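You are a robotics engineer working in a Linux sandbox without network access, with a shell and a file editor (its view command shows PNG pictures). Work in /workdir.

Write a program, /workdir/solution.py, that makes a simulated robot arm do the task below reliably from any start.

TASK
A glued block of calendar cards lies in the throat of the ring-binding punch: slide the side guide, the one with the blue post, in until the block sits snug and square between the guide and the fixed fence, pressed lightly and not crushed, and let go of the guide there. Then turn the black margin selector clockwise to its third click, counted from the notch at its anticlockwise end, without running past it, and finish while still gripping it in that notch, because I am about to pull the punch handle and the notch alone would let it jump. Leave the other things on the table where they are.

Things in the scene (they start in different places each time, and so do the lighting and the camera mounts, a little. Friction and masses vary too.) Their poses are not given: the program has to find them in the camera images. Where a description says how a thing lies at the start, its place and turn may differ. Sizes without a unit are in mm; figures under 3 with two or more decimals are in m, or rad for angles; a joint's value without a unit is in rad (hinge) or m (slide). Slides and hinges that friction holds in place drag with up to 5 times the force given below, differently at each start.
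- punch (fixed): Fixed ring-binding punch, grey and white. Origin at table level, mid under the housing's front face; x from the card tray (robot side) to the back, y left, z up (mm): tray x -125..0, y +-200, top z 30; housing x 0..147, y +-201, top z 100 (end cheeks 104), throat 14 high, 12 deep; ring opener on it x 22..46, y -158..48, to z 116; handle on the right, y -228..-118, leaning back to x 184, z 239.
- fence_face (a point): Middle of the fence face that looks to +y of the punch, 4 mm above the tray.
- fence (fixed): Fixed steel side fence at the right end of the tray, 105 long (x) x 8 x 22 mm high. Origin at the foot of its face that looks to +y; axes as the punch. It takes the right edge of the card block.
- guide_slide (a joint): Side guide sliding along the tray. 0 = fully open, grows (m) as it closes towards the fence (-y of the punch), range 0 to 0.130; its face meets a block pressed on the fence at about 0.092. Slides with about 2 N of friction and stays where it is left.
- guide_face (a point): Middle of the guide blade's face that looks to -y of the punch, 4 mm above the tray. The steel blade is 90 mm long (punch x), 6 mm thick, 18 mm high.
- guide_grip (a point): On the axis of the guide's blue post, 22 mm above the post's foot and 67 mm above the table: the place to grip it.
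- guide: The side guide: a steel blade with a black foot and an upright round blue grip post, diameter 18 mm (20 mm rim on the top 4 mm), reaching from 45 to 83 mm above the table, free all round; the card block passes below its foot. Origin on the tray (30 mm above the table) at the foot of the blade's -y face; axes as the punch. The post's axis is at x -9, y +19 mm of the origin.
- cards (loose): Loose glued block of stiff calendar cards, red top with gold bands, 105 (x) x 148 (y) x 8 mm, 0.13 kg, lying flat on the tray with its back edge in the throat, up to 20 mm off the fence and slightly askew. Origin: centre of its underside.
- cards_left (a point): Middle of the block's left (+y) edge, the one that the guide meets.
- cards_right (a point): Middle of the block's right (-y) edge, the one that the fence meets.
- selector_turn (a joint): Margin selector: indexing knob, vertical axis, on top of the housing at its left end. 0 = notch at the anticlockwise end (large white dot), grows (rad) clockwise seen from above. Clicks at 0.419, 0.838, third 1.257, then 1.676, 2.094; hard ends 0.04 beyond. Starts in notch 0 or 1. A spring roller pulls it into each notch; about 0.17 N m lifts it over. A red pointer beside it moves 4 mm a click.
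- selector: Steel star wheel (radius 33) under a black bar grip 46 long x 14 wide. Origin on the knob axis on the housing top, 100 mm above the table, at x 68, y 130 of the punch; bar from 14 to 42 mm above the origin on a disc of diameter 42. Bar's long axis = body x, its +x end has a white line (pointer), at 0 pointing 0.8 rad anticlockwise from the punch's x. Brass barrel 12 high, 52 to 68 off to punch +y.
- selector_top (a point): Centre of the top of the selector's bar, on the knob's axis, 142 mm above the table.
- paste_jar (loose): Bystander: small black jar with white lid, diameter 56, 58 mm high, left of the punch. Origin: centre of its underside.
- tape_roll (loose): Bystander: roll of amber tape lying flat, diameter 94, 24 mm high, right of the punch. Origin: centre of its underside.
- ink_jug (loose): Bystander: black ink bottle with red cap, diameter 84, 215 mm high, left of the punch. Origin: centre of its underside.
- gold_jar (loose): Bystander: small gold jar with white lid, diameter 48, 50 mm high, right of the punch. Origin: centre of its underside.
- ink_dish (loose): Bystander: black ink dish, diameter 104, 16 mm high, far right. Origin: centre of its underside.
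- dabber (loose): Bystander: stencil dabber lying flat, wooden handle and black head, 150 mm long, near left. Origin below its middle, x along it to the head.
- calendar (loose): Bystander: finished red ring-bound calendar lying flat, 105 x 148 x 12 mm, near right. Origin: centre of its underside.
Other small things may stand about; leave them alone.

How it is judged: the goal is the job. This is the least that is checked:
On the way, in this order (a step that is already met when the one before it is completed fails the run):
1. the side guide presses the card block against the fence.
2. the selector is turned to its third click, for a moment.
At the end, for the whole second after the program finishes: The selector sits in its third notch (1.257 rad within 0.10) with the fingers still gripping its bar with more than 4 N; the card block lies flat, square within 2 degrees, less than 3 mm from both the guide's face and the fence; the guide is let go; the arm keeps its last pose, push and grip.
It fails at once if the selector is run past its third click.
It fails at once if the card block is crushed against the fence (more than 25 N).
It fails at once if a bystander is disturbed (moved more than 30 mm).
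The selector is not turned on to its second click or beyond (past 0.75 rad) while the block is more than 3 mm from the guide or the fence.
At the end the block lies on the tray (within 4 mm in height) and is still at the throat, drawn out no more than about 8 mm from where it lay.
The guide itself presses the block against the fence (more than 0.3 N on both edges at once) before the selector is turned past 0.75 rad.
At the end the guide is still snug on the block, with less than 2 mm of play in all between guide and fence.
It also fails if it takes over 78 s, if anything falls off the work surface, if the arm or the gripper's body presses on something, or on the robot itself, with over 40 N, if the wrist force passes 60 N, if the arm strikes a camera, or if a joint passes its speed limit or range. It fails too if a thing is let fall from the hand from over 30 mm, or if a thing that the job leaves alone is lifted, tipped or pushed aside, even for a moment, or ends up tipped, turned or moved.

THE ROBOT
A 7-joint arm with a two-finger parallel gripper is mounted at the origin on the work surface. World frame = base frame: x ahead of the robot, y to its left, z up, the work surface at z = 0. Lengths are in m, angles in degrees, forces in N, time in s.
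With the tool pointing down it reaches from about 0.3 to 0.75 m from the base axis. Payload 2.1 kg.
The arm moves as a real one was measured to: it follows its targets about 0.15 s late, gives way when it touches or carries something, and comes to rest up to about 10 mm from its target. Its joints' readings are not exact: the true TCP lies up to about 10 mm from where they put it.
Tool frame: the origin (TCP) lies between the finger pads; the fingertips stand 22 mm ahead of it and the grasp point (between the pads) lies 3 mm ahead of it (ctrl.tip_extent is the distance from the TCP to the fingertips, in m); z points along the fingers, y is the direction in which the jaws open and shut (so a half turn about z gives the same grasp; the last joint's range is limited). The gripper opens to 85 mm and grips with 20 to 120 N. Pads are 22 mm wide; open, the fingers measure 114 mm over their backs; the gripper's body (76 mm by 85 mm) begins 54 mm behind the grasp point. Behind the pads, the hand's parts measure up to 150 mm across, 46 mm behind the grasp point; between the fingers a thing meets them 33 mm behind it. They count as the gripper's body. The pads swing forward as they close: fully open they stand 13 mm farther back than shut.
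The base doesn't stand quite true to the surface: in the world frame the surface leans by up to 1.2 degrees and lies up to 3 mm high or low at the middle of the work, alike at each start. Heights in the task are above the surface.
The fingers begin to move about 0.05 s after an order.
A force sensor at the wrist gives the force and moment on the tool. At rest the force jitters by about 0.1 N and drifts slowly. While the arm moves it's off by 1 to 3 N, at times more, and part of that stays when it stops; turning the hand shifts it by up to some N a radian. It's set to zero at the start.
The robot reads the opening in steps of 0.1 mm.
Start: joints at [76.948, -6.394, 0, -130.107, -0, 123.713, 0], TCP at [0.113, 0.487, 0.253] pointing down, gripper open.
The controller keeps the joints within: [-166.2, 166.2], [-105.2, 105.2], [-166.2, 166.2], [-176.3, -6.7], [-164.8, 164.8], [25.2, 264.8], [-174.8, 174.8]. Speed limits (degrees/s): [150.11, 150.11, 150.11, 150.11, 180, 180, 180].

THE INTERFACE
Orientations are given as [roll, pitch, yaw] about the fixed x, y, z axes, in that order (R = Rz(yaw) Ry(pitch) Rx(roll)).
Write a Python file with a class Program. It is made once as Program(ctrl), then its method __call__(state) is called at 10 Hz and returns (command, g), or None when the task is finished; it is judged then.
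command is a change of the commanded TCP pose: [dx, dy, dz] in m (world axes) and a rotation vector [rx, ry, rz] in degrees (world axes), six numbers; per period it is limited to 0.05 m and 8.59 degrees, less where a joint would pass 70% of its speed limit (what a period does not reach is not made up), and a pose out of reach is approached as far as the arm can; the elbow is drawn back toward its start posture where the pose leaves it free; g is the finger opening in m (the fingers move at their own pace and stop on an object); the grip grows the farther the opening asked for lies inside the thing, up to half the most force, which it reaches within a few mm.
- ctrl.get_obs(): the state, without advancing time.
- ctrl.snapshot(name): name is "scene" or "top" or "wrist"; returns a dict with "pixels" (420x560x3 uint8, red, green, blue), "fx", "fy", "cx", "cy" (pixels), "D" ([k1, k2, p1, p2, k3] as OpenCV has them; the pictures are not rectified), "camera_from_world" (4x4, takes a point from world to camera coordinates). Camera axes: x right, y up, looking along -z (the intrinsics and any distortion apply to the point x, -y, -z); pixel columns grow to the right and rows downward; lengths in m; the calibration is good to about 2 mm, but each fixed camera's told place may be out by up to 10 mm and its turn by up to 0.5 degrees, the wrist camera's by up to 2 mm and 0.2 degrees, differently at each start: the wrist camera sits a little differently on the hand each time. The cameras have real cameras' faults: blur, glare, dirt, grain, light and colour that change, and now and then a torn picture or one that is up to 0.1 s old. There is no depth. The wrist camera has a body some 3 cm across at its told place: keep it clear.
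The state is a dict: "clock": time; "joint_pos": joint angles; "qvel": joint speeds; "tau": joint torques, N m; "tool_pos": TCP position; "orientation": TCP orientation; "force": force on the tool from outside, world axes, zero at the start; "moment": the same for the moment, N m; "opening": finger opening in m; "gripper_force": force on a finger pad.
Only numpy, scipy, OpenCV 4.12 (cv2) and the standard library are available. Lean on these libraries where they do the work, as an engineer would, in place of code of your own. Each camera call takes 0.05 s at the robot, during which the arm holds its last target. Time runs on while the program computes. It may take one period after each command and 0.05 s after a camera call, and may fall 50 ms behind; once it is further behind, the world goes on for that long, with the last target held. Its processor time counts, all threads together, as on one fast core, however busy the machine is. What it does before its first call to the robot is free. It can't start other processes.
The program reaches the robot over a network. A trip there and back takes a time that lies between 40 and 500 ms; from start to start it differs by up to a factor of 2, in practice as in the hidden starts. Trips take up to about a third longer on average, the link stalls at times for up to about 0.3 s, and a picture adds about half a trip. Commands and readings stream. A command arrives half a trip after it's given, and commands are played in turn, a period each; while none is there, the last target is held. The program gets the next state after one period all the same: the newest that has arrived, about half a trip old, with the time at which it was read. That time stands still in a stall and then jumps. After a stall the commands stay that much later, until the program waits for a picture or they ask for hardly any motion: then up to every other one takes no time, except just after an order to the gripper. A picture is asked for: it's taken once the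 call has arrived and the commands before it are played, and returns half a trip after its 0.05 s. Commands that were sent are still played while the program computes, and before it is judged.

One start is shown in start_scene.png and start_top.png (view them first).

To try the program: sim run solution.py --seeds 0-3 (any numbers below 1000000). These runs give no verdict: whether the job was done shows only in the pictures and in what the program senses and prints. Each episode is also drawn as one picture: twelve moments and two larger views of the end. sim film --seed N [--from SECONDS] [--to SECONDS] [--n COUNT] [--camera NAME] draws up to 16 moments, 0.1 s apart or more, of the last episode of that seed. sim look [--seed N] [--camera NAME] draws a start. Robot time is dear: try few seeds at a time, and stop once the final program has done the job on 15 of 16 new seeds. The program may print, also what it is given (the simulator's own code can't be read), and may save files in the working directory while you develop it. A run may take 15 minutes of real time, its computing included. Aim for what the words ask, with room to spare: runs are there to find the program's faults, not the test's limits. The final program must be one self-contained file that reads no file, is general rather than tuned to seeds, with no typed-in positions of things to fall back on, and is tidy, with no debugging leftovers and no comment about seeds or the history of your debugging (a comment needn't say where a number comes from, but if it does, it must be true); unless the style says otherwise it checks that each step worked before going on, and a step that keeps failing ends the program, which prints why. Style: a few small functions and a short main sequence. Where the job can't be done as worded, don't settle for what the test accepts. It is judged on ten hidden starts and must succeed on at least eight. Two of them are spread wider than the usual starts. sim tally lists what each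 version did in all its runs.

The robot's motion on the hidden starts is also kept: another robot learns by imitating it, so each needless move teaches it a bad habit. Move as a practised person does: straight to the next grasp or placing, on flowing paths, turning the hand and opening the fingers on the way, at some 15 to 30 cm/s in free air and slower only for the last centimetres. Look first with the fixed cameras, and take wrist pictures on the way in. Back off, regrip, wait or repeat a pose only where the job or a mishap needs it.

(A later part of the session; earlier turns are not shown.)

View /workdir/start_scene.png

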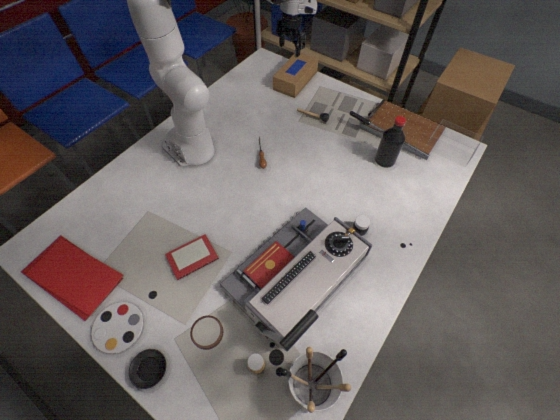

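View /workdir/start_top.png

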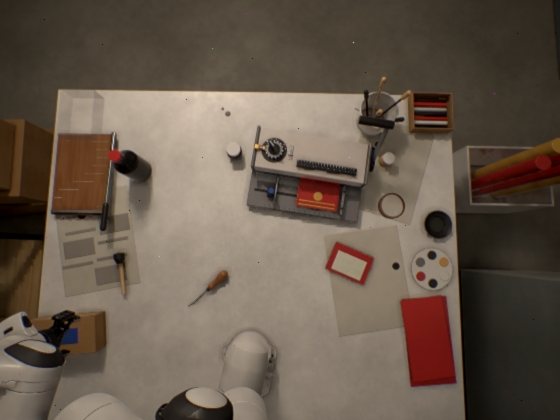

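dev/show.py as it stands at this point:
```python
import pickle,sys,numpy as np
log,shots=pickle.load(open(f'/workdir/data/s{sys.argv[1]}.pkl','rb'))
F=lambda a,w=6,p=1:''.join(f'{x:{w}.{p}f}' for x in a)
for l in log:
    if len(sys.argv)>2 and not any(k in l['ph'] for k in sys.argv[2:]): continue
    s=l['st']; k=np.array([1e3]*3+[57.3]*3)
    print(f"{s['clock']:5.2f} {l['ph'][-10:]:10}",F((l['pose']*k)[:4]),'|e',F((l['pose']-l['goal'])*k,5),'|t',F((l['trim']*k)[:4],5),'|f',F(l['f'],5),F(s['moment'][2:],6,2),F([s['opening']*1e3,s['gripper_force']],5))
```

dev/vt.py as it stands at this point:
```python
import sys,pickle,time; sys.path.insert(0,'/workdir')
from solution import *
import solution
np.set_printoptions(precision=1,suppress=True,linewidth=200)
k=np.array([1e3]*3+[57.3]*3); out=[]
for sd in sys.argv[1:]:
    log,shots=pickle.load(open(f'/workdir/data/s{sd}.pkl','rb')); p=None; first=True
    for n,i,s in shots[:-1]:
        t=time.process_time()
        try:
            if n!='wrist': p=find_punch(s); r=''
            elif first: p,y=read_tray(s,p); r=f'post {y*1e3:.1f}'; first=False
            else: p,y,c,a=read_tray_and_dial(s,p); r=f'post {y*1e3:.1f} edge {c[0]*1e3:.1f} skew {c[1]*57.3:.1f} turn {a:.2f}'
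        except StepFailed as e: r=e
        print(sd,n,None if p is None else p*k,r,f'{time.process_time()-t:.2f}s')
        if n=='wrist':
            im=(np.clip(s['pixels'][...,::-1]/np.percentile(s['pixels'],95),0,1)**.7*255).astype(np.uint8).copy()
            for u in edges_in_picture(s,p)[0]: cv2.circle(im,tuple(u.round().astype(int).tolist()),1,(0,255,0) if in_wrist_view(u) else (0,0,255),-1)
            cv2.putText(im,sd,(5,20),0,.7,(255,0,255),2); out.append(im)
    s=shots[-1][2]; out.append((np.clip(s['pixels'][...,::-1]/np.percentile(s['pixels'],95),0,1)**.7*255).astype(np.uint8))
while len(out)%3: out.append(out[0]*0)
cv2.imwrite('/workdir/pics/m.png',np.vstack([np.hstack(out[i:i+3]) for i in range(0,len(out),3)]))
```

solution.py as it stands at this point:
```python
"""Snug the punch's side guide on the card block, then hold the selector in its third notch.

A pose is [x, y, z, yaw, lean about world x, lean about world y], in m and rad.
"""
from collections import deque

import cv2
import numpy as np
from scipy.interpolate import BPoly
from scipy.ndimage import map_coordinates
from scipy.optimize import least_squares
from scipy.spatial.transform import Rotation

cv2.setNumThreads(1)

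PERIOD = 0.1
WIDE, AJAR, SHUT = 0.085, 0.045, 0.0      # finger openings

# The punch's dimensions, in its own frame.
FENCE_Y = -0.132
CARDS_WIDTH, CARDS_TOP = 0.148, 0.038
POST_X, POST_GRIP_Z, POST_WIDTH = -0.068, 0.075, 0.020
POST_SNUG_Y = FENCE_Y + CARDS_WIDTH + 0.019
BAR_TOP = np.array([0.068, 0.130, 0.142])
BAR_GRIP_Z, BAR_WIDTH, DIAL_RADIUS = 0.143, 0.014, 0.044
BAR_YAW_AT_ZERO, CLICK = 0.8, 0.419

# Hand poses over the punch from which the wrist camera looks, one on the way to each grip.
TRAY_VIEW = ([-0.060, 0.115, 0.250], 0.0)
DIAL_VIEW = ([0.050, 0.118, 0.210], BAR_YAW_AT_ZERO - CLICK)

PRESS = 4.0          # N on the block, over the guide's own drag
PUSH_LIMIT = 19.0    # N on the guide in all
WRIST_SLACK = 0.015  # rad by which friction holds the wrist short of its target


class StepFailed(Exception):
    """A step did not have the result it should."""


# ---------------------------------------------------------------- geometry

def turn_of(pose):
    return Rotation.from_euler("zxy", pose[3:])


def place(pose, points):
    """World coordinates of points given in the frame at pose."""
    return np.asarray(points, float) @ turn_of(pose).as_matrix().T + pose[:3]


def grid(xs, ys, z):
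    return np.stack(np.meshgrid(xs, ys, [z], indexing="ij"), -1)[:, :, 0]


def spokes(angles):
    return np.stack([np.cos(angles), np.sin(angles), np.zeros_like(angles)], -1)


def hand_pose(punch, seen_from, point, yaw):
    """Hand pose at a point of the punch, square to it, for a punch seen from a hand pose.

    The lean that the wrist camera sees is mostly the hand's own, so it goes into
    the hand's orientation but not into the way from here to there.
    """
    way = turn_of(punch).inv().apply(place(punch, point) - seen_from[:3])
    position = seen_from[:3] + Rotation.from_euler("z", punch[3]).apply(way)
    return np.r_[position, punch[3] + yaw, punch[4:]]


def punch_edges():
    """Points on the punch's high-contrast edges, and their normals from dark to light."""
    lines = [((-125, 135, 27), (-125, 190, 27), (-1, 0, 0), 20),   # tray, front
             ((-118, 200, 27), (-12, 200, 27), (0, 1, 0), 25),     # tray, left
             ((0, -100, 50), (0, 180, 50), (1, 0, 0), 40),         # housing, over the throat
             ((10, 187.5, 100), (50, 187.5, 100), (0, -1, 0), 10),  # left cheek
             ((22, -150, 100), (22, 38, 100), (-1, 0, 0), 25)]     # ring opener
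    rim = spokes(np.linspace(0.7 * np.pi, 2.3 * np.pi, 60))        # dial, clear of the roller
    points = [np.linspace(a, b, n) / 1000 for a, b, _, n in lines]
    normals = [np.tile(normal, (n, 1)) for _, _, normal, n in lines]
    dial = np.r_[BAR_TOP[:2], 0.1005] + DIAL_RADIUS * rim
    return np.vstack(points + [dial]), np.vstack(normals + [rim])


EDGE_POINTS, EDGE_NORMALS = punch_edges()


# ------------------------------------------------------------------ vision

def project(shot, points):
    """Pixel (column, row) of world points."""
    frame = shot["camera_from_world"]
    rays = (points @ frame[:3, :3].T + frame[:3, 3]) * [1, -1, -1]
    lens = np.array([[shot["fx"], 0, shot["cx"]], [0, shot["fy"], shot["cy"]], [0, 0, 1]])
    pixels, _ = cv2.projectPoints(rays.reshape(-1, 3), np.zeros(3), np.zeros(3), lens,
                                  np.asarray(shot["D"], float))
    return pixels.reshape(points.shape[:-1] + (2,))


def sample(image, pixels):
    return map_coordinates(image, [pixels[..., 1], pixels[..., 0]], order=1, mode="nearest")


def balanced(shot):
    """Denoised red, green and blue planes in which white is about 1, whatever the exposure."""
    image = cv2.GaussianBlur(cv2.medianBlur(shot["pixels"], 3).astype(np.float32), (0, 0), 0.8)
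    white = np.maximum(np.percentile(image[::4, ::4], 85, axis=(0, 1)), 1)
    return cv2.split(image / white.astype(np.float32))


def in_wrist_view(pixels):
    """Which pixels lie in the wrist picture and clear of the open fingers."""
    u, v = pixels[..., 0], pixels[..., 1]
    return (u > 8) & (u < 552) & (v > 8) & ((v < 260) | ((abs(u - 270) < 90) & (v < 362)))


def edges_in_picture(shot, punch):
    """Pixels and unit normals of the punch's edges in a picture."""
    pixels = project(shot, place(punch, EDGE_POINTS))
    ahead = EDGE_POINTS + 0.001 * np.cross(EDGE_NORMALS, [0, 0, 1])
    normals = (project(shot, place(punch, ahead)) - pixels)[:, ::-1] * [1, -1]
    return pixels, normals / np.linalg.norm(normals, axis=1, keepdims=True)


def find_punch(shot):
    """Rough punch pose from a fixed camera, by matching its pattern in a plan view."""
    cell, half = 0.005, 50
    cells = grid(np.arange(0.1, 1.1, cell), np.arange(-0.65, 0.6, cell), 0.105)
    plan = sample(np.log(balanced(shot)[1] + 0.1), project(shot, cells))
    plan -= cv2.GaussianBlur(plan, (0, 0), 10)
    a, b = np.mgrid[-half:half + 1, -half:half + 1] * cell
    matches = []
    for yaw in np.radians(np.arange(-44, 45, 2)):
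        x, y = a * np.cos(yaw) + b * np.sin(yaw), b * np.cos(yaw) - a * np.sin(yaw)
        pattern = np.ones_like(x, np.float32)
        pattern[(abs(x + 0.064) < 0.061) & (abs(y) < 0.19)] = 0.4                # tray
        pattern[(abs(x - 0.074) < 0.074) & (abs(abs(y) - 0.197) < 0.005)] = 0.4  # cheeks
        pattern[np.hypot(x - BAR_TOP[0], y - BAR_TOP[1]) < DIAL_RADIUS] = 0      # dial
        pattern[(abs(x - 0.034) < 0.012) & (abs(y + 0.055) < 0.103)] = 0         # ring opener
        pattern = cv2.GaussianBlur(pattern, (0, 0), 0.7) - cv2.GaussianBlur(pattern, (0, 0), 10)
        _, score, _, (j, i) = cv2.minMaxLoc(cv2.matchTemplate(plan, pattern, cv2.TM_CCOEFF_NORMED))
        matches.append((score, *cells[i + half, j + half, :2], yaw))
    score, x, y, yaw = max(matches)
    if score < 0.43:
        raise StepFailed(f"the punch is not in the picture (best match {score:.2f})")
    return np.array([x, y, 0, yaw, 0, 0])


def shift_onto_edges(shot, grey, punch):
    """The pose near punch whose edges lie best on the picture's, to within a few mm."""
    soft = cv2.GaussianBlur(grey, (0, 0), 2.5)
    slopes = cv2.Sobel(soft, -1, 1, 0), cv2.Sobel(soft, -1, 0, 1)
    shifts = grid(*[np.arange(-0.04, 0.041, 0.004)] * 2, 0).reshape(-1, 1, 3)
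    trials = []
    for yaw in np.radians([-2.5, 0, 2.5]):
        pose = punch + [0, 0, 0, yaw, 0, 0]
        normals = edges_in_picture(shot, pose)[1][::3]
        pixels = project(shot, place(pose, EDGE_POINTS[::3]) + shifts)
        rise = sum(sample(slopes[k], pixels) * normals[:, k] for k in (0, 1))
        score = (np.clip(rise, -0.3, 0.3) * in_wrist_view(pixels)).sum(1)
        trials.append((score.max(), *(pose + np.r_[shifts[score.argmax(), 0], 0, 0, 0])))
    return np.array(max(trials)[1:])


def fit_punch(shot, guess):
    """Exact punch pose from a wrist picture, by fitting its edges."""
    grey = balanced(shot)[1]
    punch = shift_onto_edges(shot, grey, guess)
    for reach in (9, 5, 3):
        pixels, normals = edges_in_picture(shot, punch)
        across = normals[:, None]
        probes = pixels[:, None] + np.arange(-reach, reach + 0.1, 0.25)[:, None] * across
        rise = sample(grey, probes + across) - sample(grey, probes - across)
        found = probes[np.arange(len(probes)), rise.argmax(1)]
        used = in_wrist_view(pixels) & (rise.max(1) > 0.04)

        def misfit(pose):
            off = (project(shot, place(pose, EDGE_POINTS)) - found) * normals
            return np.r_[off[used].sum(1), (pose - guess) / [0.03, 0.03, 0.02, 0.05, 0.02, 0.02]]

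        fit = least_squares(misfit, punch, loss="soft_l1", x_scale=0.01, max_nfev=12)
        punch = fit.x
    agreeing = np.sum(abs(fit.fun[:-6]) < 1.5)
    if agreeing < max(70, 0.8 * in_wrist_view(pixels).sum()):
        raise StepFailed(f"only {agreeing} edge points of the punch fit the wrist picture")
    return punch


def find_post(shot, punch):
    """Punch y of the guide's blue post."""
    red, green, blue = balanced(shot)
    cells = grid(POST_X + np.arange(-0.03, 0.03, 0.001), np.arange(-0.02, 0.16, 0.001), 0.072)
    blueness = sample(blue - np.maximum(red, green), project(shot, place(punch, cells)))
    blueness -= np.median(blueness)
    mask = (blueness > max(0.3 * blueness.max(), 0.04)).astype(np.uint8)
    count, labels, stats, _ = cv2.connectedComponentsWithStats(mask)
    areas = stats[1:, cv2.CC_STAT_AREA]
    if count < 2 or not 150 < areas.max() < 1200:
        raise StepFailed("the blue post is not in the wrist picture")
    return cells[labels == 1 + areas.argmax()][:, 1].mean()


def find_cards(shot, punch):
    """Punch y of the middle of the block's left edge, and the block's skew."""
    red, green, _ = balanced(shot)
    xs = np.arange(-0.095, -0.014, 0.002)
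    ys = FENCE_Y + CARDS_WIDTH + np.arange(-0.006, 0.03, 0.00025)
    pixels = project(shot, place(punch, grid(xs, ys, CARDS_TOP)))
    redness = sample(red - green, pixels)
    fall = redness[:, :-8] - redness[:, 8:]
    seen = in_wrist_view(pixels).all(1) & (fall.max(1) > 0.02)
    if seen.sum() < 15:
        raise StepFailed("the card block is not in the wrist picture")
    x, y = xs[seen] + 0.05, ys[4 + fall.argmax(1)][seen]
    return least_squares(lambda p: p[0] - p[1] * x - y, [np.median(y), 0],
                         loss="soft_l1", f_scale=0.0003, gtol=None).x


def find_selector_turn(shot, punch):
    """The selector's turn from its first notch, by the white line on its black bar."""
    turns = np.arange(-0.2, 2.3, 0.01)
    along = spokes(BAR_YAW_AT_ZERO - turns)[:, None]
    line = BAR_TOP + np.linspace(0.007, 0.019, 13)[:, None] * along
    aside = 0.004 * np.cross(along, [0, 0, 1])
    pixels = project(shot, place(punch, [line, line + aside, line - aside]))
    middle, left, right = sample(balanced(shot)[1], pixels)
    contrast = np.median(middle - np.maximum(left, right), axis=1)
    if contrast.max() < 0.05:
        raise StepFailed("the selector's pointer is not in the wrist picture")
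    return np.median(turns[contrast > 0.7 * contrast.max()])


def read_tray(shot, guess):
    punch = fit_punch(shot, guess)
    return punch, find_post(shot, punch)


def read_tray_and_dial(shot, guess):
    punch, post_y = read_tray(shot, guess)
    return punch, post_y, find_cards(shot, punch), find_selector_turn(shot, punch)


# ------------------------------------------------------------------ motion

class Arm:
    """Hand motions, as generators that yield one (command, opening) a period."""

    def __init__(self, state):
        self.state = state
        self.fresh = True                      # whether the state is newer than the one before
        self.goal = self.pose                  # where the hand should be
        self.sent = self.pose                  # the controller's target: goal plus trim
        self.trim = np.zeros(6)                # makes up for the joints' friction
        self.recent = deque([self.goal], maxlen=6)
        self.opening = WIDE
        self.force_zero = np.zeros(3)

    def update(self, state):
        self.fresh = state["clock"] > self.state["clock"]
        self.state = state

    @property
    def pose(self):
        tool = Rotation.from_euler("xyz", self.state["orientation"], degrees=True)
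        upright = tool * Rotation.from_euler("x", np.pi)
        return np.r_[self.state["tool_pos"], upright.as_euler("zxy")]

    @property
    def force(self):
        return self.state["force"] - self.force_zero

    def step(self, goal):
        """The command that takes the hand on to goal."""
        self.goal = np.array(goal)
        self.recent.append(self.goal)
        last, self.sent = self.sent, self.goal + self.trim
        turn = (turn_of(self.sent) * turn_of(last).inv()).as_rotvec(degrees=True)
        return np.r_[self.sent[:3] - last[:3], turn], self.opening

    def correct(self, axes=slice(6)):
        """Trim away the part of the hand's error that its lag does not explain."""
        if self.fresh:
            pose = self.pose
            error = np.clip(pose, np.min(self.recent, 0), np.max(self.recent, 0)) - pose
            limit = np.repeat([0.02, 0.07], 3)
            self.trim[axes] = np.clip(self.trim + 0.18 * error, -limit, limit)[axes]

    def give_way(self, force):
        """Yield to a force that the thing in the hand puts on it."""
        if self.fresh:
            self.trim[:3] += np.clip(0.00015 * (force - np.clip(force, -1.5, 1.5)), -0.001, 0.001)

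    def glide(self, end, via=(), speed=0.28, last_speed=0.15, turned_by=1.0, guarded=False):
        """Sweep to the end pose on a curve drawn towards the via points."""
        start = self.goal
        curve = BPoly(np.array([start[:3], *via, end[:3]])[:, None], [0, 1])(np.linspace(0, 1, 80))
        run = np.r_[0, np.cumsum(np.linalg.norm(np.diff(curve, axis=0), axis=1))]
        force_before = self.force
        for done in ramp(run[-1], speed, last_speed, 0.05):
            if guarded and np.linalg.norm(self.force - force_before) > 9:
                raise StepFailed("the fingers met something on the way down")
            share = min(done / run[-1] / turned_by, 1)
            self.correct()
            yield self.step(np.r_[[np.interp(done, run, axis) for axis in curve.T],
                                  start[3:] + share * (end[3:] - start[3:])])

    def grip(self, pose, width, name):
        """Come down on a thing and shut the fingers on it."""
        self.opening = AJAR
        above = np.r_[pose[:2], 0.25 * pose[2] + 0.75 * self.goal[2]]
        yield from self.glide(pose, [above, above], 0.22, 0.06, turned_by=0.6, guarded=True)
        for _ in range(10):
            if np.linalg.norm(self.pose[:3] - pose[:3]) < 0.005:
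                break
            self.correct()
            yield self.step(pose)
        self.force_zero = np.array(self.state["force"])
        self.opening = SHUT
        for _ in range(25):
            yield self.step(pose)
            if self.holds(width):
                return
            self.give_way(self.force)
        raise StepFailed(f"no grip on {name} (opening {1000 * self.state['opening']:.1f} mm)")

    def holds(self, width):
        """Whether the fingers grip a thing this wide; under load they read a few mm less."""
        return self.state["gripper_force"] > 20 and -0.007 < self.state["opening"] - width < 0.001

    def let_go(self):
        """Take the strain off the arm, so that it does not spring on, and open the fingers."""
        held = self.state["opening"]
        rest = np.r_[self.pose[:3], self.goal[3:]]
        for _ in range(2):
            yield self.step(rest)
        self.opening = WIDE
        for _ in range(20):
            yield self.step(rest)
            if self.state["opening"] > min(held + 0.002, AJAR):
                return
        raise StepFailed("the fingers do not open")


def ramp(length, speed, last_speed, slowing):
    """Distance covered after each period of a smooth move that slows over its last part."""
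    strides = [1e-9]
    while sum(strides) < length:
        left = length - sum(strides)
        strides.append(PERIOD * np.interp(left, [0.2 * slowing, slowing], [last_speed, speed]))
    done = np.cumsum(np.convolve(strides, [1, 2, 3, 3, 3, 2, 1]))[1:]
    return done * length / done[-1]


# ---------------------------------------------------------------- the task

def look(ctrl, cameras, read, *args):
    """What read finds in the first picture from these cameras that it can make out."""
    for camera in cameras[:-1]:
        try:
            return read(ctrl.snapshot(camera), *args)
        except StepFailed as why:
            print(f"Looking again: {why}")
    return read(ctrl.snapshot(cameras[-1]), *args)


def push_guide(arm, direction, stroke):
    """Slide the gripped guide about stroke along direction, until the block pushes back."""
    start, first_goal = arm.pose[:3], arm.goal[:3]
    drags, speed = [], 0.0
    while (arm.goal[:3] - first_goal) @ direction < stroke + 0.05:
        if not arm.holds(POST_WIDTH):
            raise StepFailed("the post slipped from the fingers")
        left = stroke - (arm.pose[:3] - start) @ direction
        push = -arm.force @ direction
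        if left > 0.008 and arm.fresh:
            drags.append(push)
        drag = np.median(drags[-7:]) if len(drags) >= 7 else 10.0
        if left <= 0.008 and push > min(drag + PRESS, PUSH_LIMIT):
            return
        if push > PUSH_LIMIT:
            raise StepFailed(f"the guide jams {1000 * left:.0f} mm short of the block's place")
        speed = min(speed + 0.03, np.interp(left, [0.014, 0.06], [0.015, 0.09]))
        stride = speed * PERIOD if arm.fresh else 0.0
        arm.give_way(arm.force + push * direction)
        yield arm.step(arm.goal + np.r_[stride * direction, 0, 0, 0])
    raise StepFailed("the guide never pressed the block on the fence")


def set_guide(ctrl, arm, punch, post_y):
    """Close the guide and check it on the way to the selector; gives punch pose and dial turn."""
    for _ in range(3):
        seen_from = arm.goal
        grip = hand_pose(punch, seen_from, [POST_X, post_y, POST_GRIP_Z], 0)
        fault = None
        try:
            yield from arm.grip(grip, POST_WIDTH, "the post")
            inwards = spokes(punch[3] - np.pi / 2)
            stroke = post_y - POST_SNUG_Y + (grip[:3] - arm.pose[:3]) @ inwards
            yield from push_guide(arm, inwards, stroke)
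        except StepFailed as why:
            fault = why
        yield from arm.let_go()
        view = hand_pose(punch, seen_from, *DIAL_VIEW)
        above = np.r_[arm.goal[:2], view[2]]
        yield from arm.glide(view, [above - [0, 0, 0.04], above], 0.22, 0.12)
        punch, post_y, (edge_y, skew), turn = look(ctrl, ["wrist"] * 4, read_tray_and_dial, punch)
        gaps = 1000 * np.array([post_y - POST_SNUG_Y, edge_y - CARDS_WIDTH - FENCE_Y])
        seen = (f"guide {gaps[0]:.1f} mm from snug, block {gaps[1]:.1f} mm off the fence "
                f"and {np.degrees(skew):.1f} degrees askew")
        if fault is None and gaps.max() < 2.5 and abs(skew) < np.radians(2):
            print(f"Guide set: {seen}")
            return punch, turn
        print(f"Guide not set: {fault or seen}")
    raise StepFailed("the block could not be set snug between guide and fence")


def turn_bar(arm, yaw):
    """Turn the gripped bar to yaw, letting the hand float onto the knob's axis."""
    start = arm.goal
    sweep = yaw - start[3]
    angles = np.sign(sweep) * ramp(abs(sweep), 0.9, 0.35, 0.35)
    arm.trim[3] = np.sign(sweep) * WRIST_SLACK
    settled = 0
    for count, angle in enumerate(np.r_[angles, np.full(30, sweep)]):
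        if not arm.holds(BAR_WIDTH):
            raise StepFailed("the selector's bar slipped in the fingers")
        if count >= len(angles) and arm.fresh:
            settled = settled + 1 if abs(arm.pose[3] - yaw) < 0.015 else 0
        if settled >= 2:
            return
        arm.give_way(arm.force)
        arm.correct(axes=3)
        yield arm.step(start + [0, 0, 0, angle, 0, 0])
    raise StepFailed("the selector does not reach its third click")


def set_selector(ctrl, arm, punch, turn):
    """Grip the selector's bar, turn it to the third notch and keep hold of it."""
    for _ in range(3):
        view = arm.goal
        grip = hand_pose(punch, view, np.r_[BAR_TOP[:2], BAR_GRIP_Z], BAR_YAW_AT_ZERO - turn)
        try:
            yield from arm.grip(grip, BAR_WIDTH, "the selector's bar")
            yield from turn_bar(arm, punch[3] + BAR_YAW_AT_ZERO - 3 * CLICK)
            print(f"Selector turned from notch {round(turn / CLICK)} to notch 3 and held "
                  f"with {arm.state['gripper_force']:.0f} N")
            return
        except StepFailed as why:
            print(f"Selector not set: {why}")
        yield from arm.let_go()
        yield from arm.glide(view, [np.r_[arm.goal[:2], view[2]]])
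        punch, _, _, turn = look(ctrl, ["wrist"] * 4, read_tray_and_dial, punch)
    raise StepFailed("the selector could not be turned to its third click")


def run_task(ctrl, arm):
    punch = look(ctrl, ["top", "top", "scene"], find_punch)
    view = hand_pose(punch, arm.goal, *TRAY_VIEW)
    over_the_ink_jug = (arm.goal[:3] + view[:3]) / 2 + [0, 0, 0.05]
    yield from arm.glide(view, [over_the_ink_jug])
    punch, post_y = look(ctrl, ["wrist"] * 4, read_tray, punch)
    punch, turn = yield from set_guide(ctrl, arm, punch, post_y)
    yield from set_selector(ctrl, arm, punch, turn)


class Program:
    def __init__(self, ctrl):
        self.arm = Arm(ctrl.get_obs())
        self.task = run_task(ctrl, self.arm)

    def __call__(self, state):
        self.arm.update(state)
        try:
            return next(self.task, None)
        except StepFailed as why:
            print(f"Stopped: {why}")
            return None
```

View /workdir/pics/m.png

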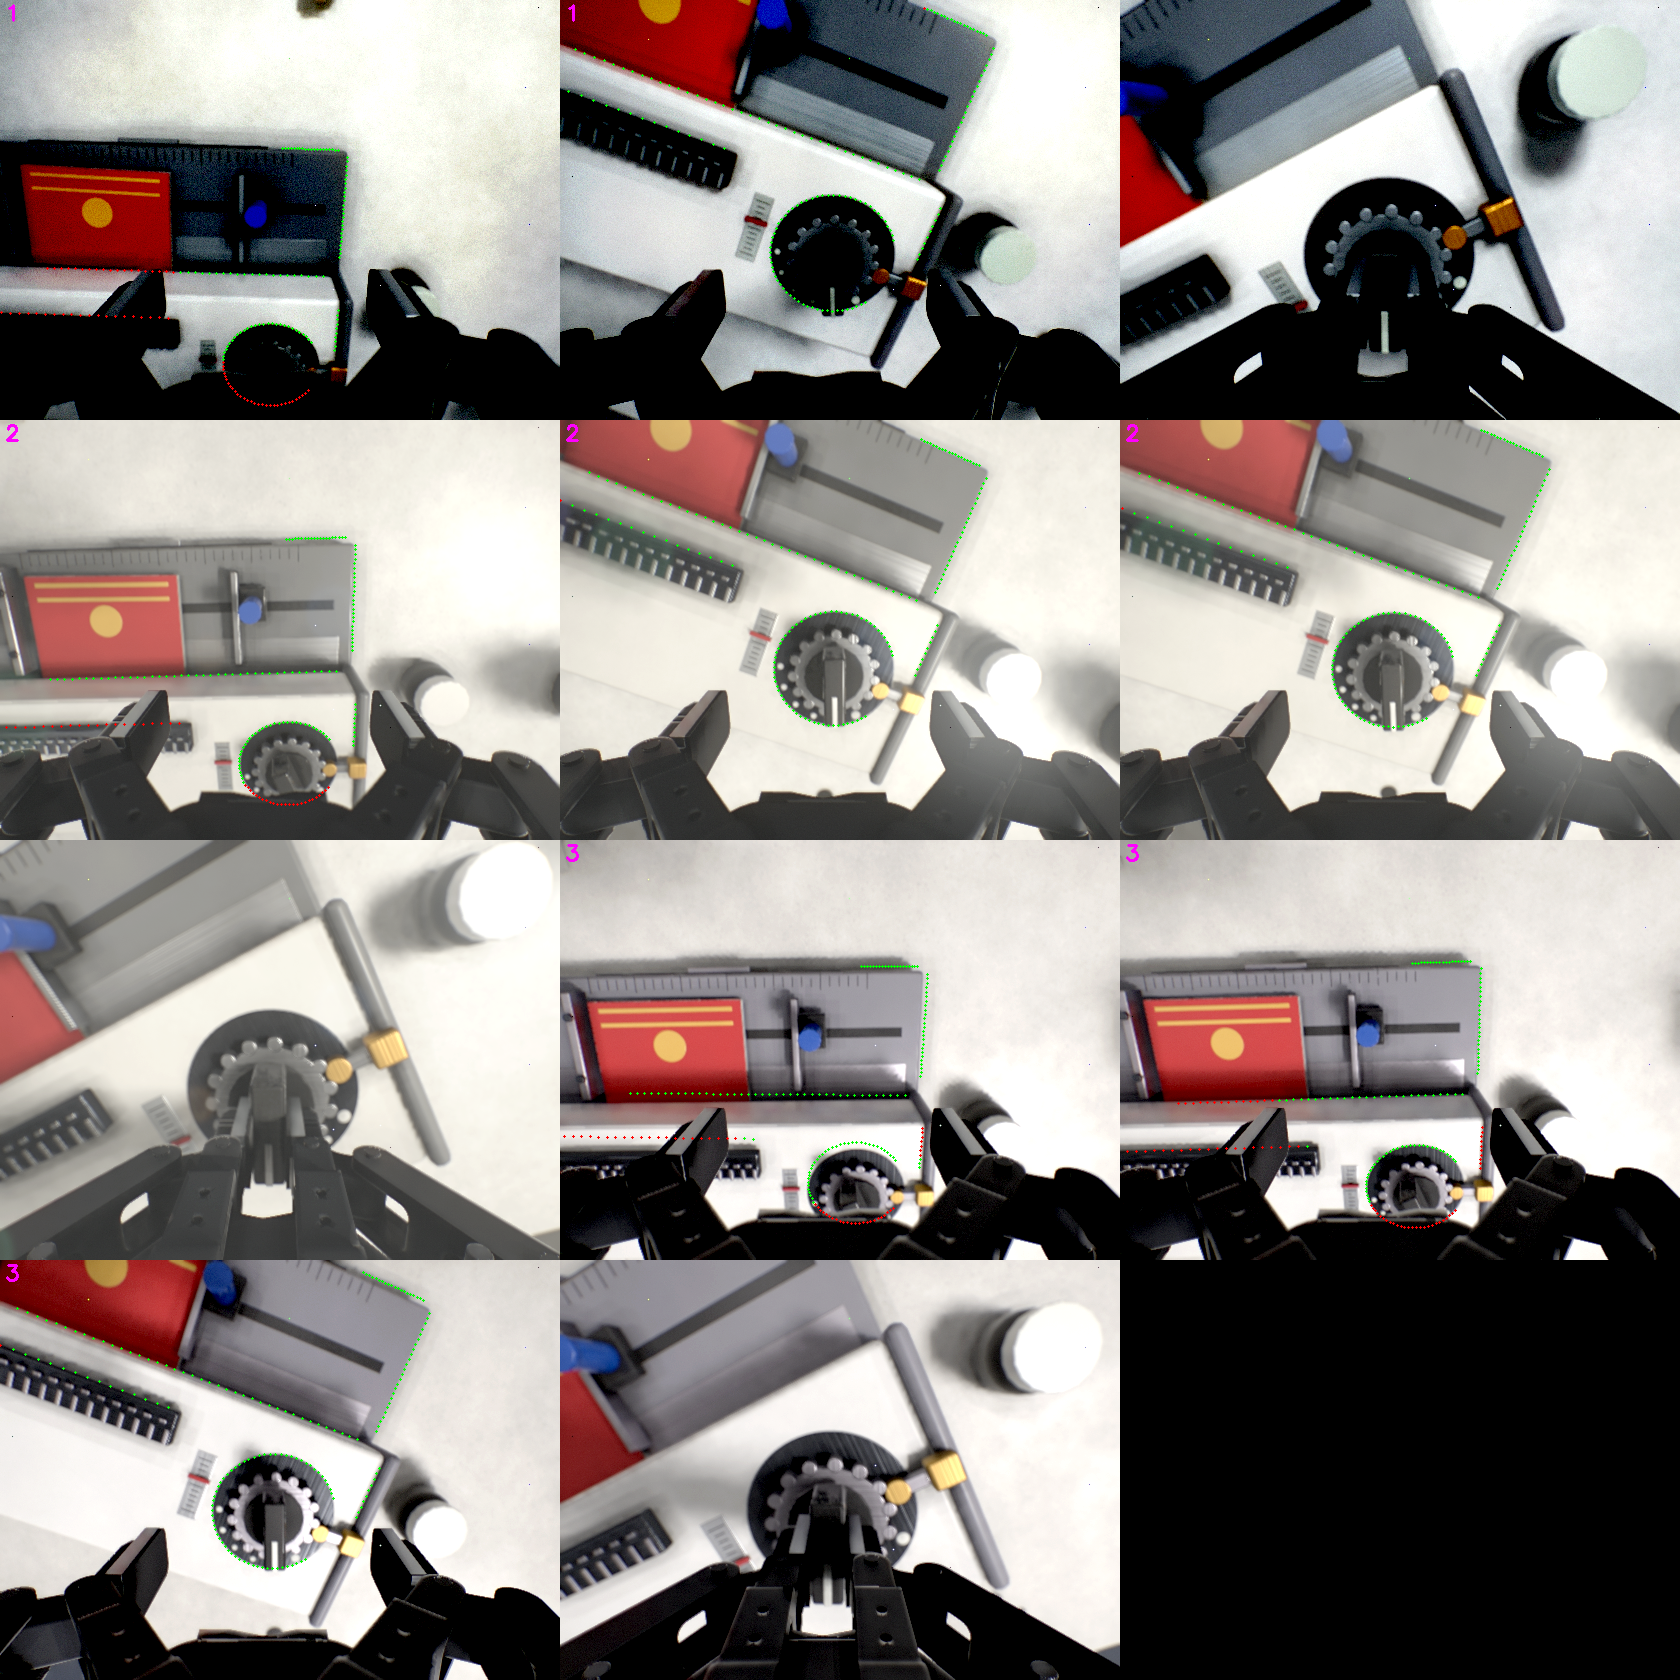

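```bash
cd /workdir; python3 dev/show.py 2 | sed -n '/ 7.91 /,+10p'; python3 - <<'E'
s=open('solution.py').read()
def rep(a,b):
    global s
    assert s.count(a)==1,a
    s=s.replace(a,b)
def between(a,b,new):
    global s
    i=s.index(a); j=s.index(b,i); s=s[:i]+new+s[j:]
between('    def let_go','        self.opening = WIDE\n        for','''    def let_go(self):
        """Ease off and open the fingers; some push is kept so that nothing is drawn back."""
        held = self.state["opening"]
        rest = self.goal - np.r_[0.6 * (self.sent - self.pose)[:3], 0, 0, 0]
        yield self.step(rest)
''')
between('    lines = [((-125','    points = [np','''    lines = [((-125, 135, 27), (-125, 190, 27), (-1, 0, 0), 8),     # tray, front
             ((-118, 200, 27), (-12, 200, 27), (0, 1, 0), 12),      # tray, left
             ((-71, 142, 30), (-71, 176, 30), (-1, 0, 0), 10),      # guide's slot, front
             ((-61, 142, 30), (-61, 176, 30), (1, 0, 0), 10),       # guide's slot, back
             ((-68, 181, 30), (-64, 181, 30), (0, 1, 0), 6),        # guide's slot, end
             ((0, -100, 50), (0, 180, 50), (1, 0, 0), 50),          # housing, over the throat
             ((10, 187.5, 100), (50, 187.5, 100), (0, -1, 0), 10),  # left cheek
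             ((22, -150, 100), (22, 38, 100), (-1, 0, 0), 25)]      # ring opener
    rim = spokes(np.linspace(0.7 * np.pi, 2.3 * np.pi, 70))         # dial, clear of the roller
''')
between('def find_post','# ------------------------------------------------------------------ motion','''def find_disc(shot, punch, colour, x_range, y_range, z, radius, name):
    """Centre, in the punch's frame, of a level disc that is bright in the colour plane."""
    cell = 0.0005
    cells = grid(np.arange(*x_range, cell), np.arange(*y_range, cell), z)
    plan = sample(colour, project(shot, place(punch, cells)))
    inside = radius / cell - np.hypot(*np.mgrid[-40:41, -40:41])
    rim = inside * np.exp(-(inside / 3) ** 2)
    rim /= np.where(rim > 0, rim[rim > 0].sum(), -rim[rim < 0].sum())
    _, contrast, _, (j, i) = cv2.minMaxLoc(cv2.filter2D(plan, -1, rim))
    if contrast < 0.02:
        raise StepFailed(f"{name} is not in the wrist picture")
    return cells[i, j]


def find_stripe(shot, punch, colour, pivot, ends, yaws, name):
    """Which of the yaws about the pivot puts the stripe between two ends on a bright line."""
    line = np.linspace(*ends, 21)
    aside = np.cross(line[1] - line[0], [0, 0, 1])
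    aside *= 0.004 / np.linalg.norm(aside)
    turns = Rotation.from_rotvec(np.outer(yaws, [0, 0, 1])).as_matrix()
    points = pivot + np.einsum("aij,lnj->lani", turns, [line, line + aside, line - aside])
    middle, left, right = sample(colour, project(shot, place(punch, points)))
    contrast = np.median(middle - np.maximum(left, right), axis=1)
    if contrast.max() < 0.02:
        raise StepFailed(f"{name} is not in the wrist picture")
    return np.median(yaws[contrast > 0.8 * contrast.max()])


def read_tray(shot, guess):
    """The punch's pose and the punch y of the guide's post."""
    red, green, blue = balanced(shot)
    punch = fit_punch(shot, green, guess)
    post = find_disc(shot, punch, blue - red, (POST_X - 0.018, POST_X + 0.018), (0, 0.15),
                     POST_TOP, POST_WIDTH / 2, "the blue post")
    return punch, post[1]


def read_tray_and_dial(shot, guess):
    """As read_tray, then the block's punch y and skew, and the selector's turn."""
    punch, post_y = read_tray(shot, guess)
    _, green, blue = balanced(shot)
    medal = find_disc(shot, punch, green - blue, (-0.09, -0.03), (-0.085, -0.01),
                      CARDS_TOP, 0.016, "the block's gold disc")
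    skew = find_stripe(shot, punch, green - blue, medal, ([-0.022, 0.03, 0], [-0.022, 0.06, 0]),
                       np.arange(-0.2, 0.2, 0.002), "the block's gold band")
    bar_yaw = find_stripe(shot, punch, green, BAR_TOP, ([0.007, 0, 0], [0.019, 0, 0]),
                          BAR_YAW_AT_ZERO - np.arange(-0.2, 2.3, 0.01), "the selector's pointer")
    return punch, post_y, medal[1], skew, BAR_YAW_AT_ZERO - bar_yaw


''')
rep('''def fit_punch(shot, guess):
    """Exact punch pose from a wrist picture, by fitting its edges."""
    grey = balanced(shot)[1]
''','''def fit_punch(shot, grey, guess):
    """Exact punch pose from a wrist picture, by fitting its edges."""
''')
rep('loss="soft_l1", x_scale=0.01, max_nfev=12','loss="cauchy", x_scale=0.01, max_nfev=15')
rep("rise.max(1) > 0.04)","rise.max(1) > 0.02)")
rep("max(70, 0.8 *","max(70, 0.65 *")
rep("POST_X, POST_GRIP_Z, POST_WIDTH = -0.068, 0.075, 0.020","POST_X, POST_TOP, POST_GRIP_Z, POST_WIDTH = -0.068, 0.083, 0.073, 0.020")
rep("[0.050, 0.118, 0.210]","[0.030, 0.105, 0.215]")
rep("[-0.060, 0.115, 0.250]","[-0.050, 0.115, 0.250]")
between('        punch, post_y, (edge_y','            print(f"Guide set','''        punch, post_y, cards_y, skew, turn = look(ctrl, WRIST_LOOKS, read_tray_and_dial, punch)
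        off_fence = cards_y - CARDS_WIDTH / 2 - FENCE_Y
        off_guide = post_y - POST_SNUG_Y - off_fence
        seen = (f"block {1000 * off_guide:.1f} mm from the guide, {1000 * off_fence:.1f} mm "
                f"from the fence and {np.degrees(skew):.1f} degrees askew")
        if fault is None and off_guide < 0.0018 and off_fence < 0.0028 and abs(skew) < 0.035:
''')
s=s.replace('["wrist"] * 4','WRIST_LOOKS').replace("punch, _, _, turn = look","punch, *_, turn = look")
rep("\nPRESS =",'WRIST_LOOKS = ["wrist"] * 4\n\nPRESS =')
open('solution.py','w').write(s)
v=open('dev/vt.py').read()
v=v.replace("p,y,c,a=read","p,y,*c,a=read").replace("edge {c[0]","cards {c[0]")
open('dev/vt.py','w').write(v)
E
python3 dev/vt.py 0 1 2 3
```

```text
 7.91 ide/let_go  574.7 -92.0  87.8   7.1 |e   0.0 -0.3  0.0 -0.5  2.0 -1.8 |t   6.7  1.2  2.2  0.5 |f  -3.8 12.0  0.4  -0.01  16.2 61.2
 8.01 ide/let_go  574.7 -91.4  87.8   7.2 |e   0.1  0.3 -0.0 -0.4  2.0 -1.7 |t   6.7  1.2  2.2  0.5 |f  -5.0  3.5  1.2  -0.02  16.2 61.6
 8.10 ide/let_go  574.7 -91.0  87.7   7.8 |e   0.1  0.7 -0.1  0.2  1.7 -1.7 |t   6.7  1.2  2.2  0.5 |f  -4.4 -1.0  1.5  -0.11  16.2 61.3
 8.20 uide/glide  575.6 -89.9  88.1   8.0 |e   0.9  1.9 -1.2  0.3  1.6 -1.7 |t   6.6  0.9  2.2  0.4 |f  -0.4  0.1  0.4   0.01  27.0  0.0
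 8.30 uide/glide  578.5 -88.0  90.0   8.2 |e   3.8  3.8 -3.5  0.1  1.6 -2.0 |t   5.9  0.2  2.0  0.3 |f   0.0  0.8  0.6  -0.01  41.9  0.0
 8.41 uide/glide  579.5 -87.5  90.7   8.3 |e   4.8  4.2-11.3 -0.6  1.6 -2.1 |t   5.0 -0.6  2.0  0.3 |f   0.2  0.2  0.6  -0.01  58.0  0.0
 8.50 uide/glide  579.4 -87.8  90.7   8.4 |e   4.7  3.8-24.2 -1.7  1.6 -2.1 |t   4.1 -1.3  2.0  0.3 |f   0.3 -0.0  0.3   0.00  71.1  0.0
 8.59 uide/glide  579.4 -88.1  90.7   8.4 |e   4.2  3.1-41.3 -3.3  1.5 -2.1 |t   3.3 -1.9  2.0  0.3 |f   0.2 -0.0 -0.1   0.00  83.2  0.0
 8.69 uide/glide  579.8 -88.5  91.0   8.5 |e   3.1  1.3-60.8 -5.0  1.3 -2.1 |t   2.5 -2.4  2.0  0.3 |f  -0.1 -0.1 -0.1   0.00  85.0  0.0
 8.80 uide/glide  581.7 -89.2  92.9   8.8 |e   1.1 -2.9-79.6 -6.7  1.0 -2.2 |t   1.6 -2.5  2.0  0.3 |f   0.1 -0.0  0.3   0.00  85.0  0.0
 8.90 uide/glide  583.9 -90.0  97.2   9.3 |e  -4.7-11.2-93.5 -8.1  0.7 -2.0 |t   1.0 -2.5  2.0  0.3 |f   0.2  0.5 -0.5  -0.01  85.0  0.0
0 top [615. -35.   0.  -4.   0.   0.]  0.07s
0 wrist [619.4 -40.    9.1  -4.   -1.9  -0.9] post 106.5 0.08s
0 wrist [619.4 -40.    9.1  -4.   -1.9  -0.9] the block's gold band is not in the wrist picture 0.08s
1 top [550. -25.   0.   8.   0.   0.]  0.06s
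1 wrist [571.9 -43.4   9.5   8.2  -1.2  -2.1] post 113.5 0.06s
1 wrist [571.9 -43.4   9.5   8.2  -1.2  -2.1] the block's gold band is not in the wrist picture 0.07s
2 top [ 645. -115.    0.    6.    0.    0.]  0.06s
2 wrist [ 646.4 -125.9    8.5    7.    -1.7   -1.1] post 99.5 0.06s
2 wrist [ 648.1 -127.6    8.7    7.4   -1.7   -1.6] post 37.5 cards -55.5 skew 0.0 turn 0.47 0.07s
2 wrist [ 648.1 -127.6    8.7    7.4   -1.7   -1.6] the block's gold band is not in the wrist picture 0.07s
3 top [ 630. -115.    0.    2.    0.    0.]  0.06s
3 wrist [ 636.9 -118.1    6.3    2.4   -1.5   -0.7] post 91.0 0.06s
3 wrist [ 636.9 -118.1    6.3    2.4   -1.5   -0.7] the selector's pointer is not in the wrist picture 0.07s
3 wrist [ 636.9 -118.1    6.3    2.4   -1.5   -0.7] the block's gold band is not in the wrist picture 0.08s
```

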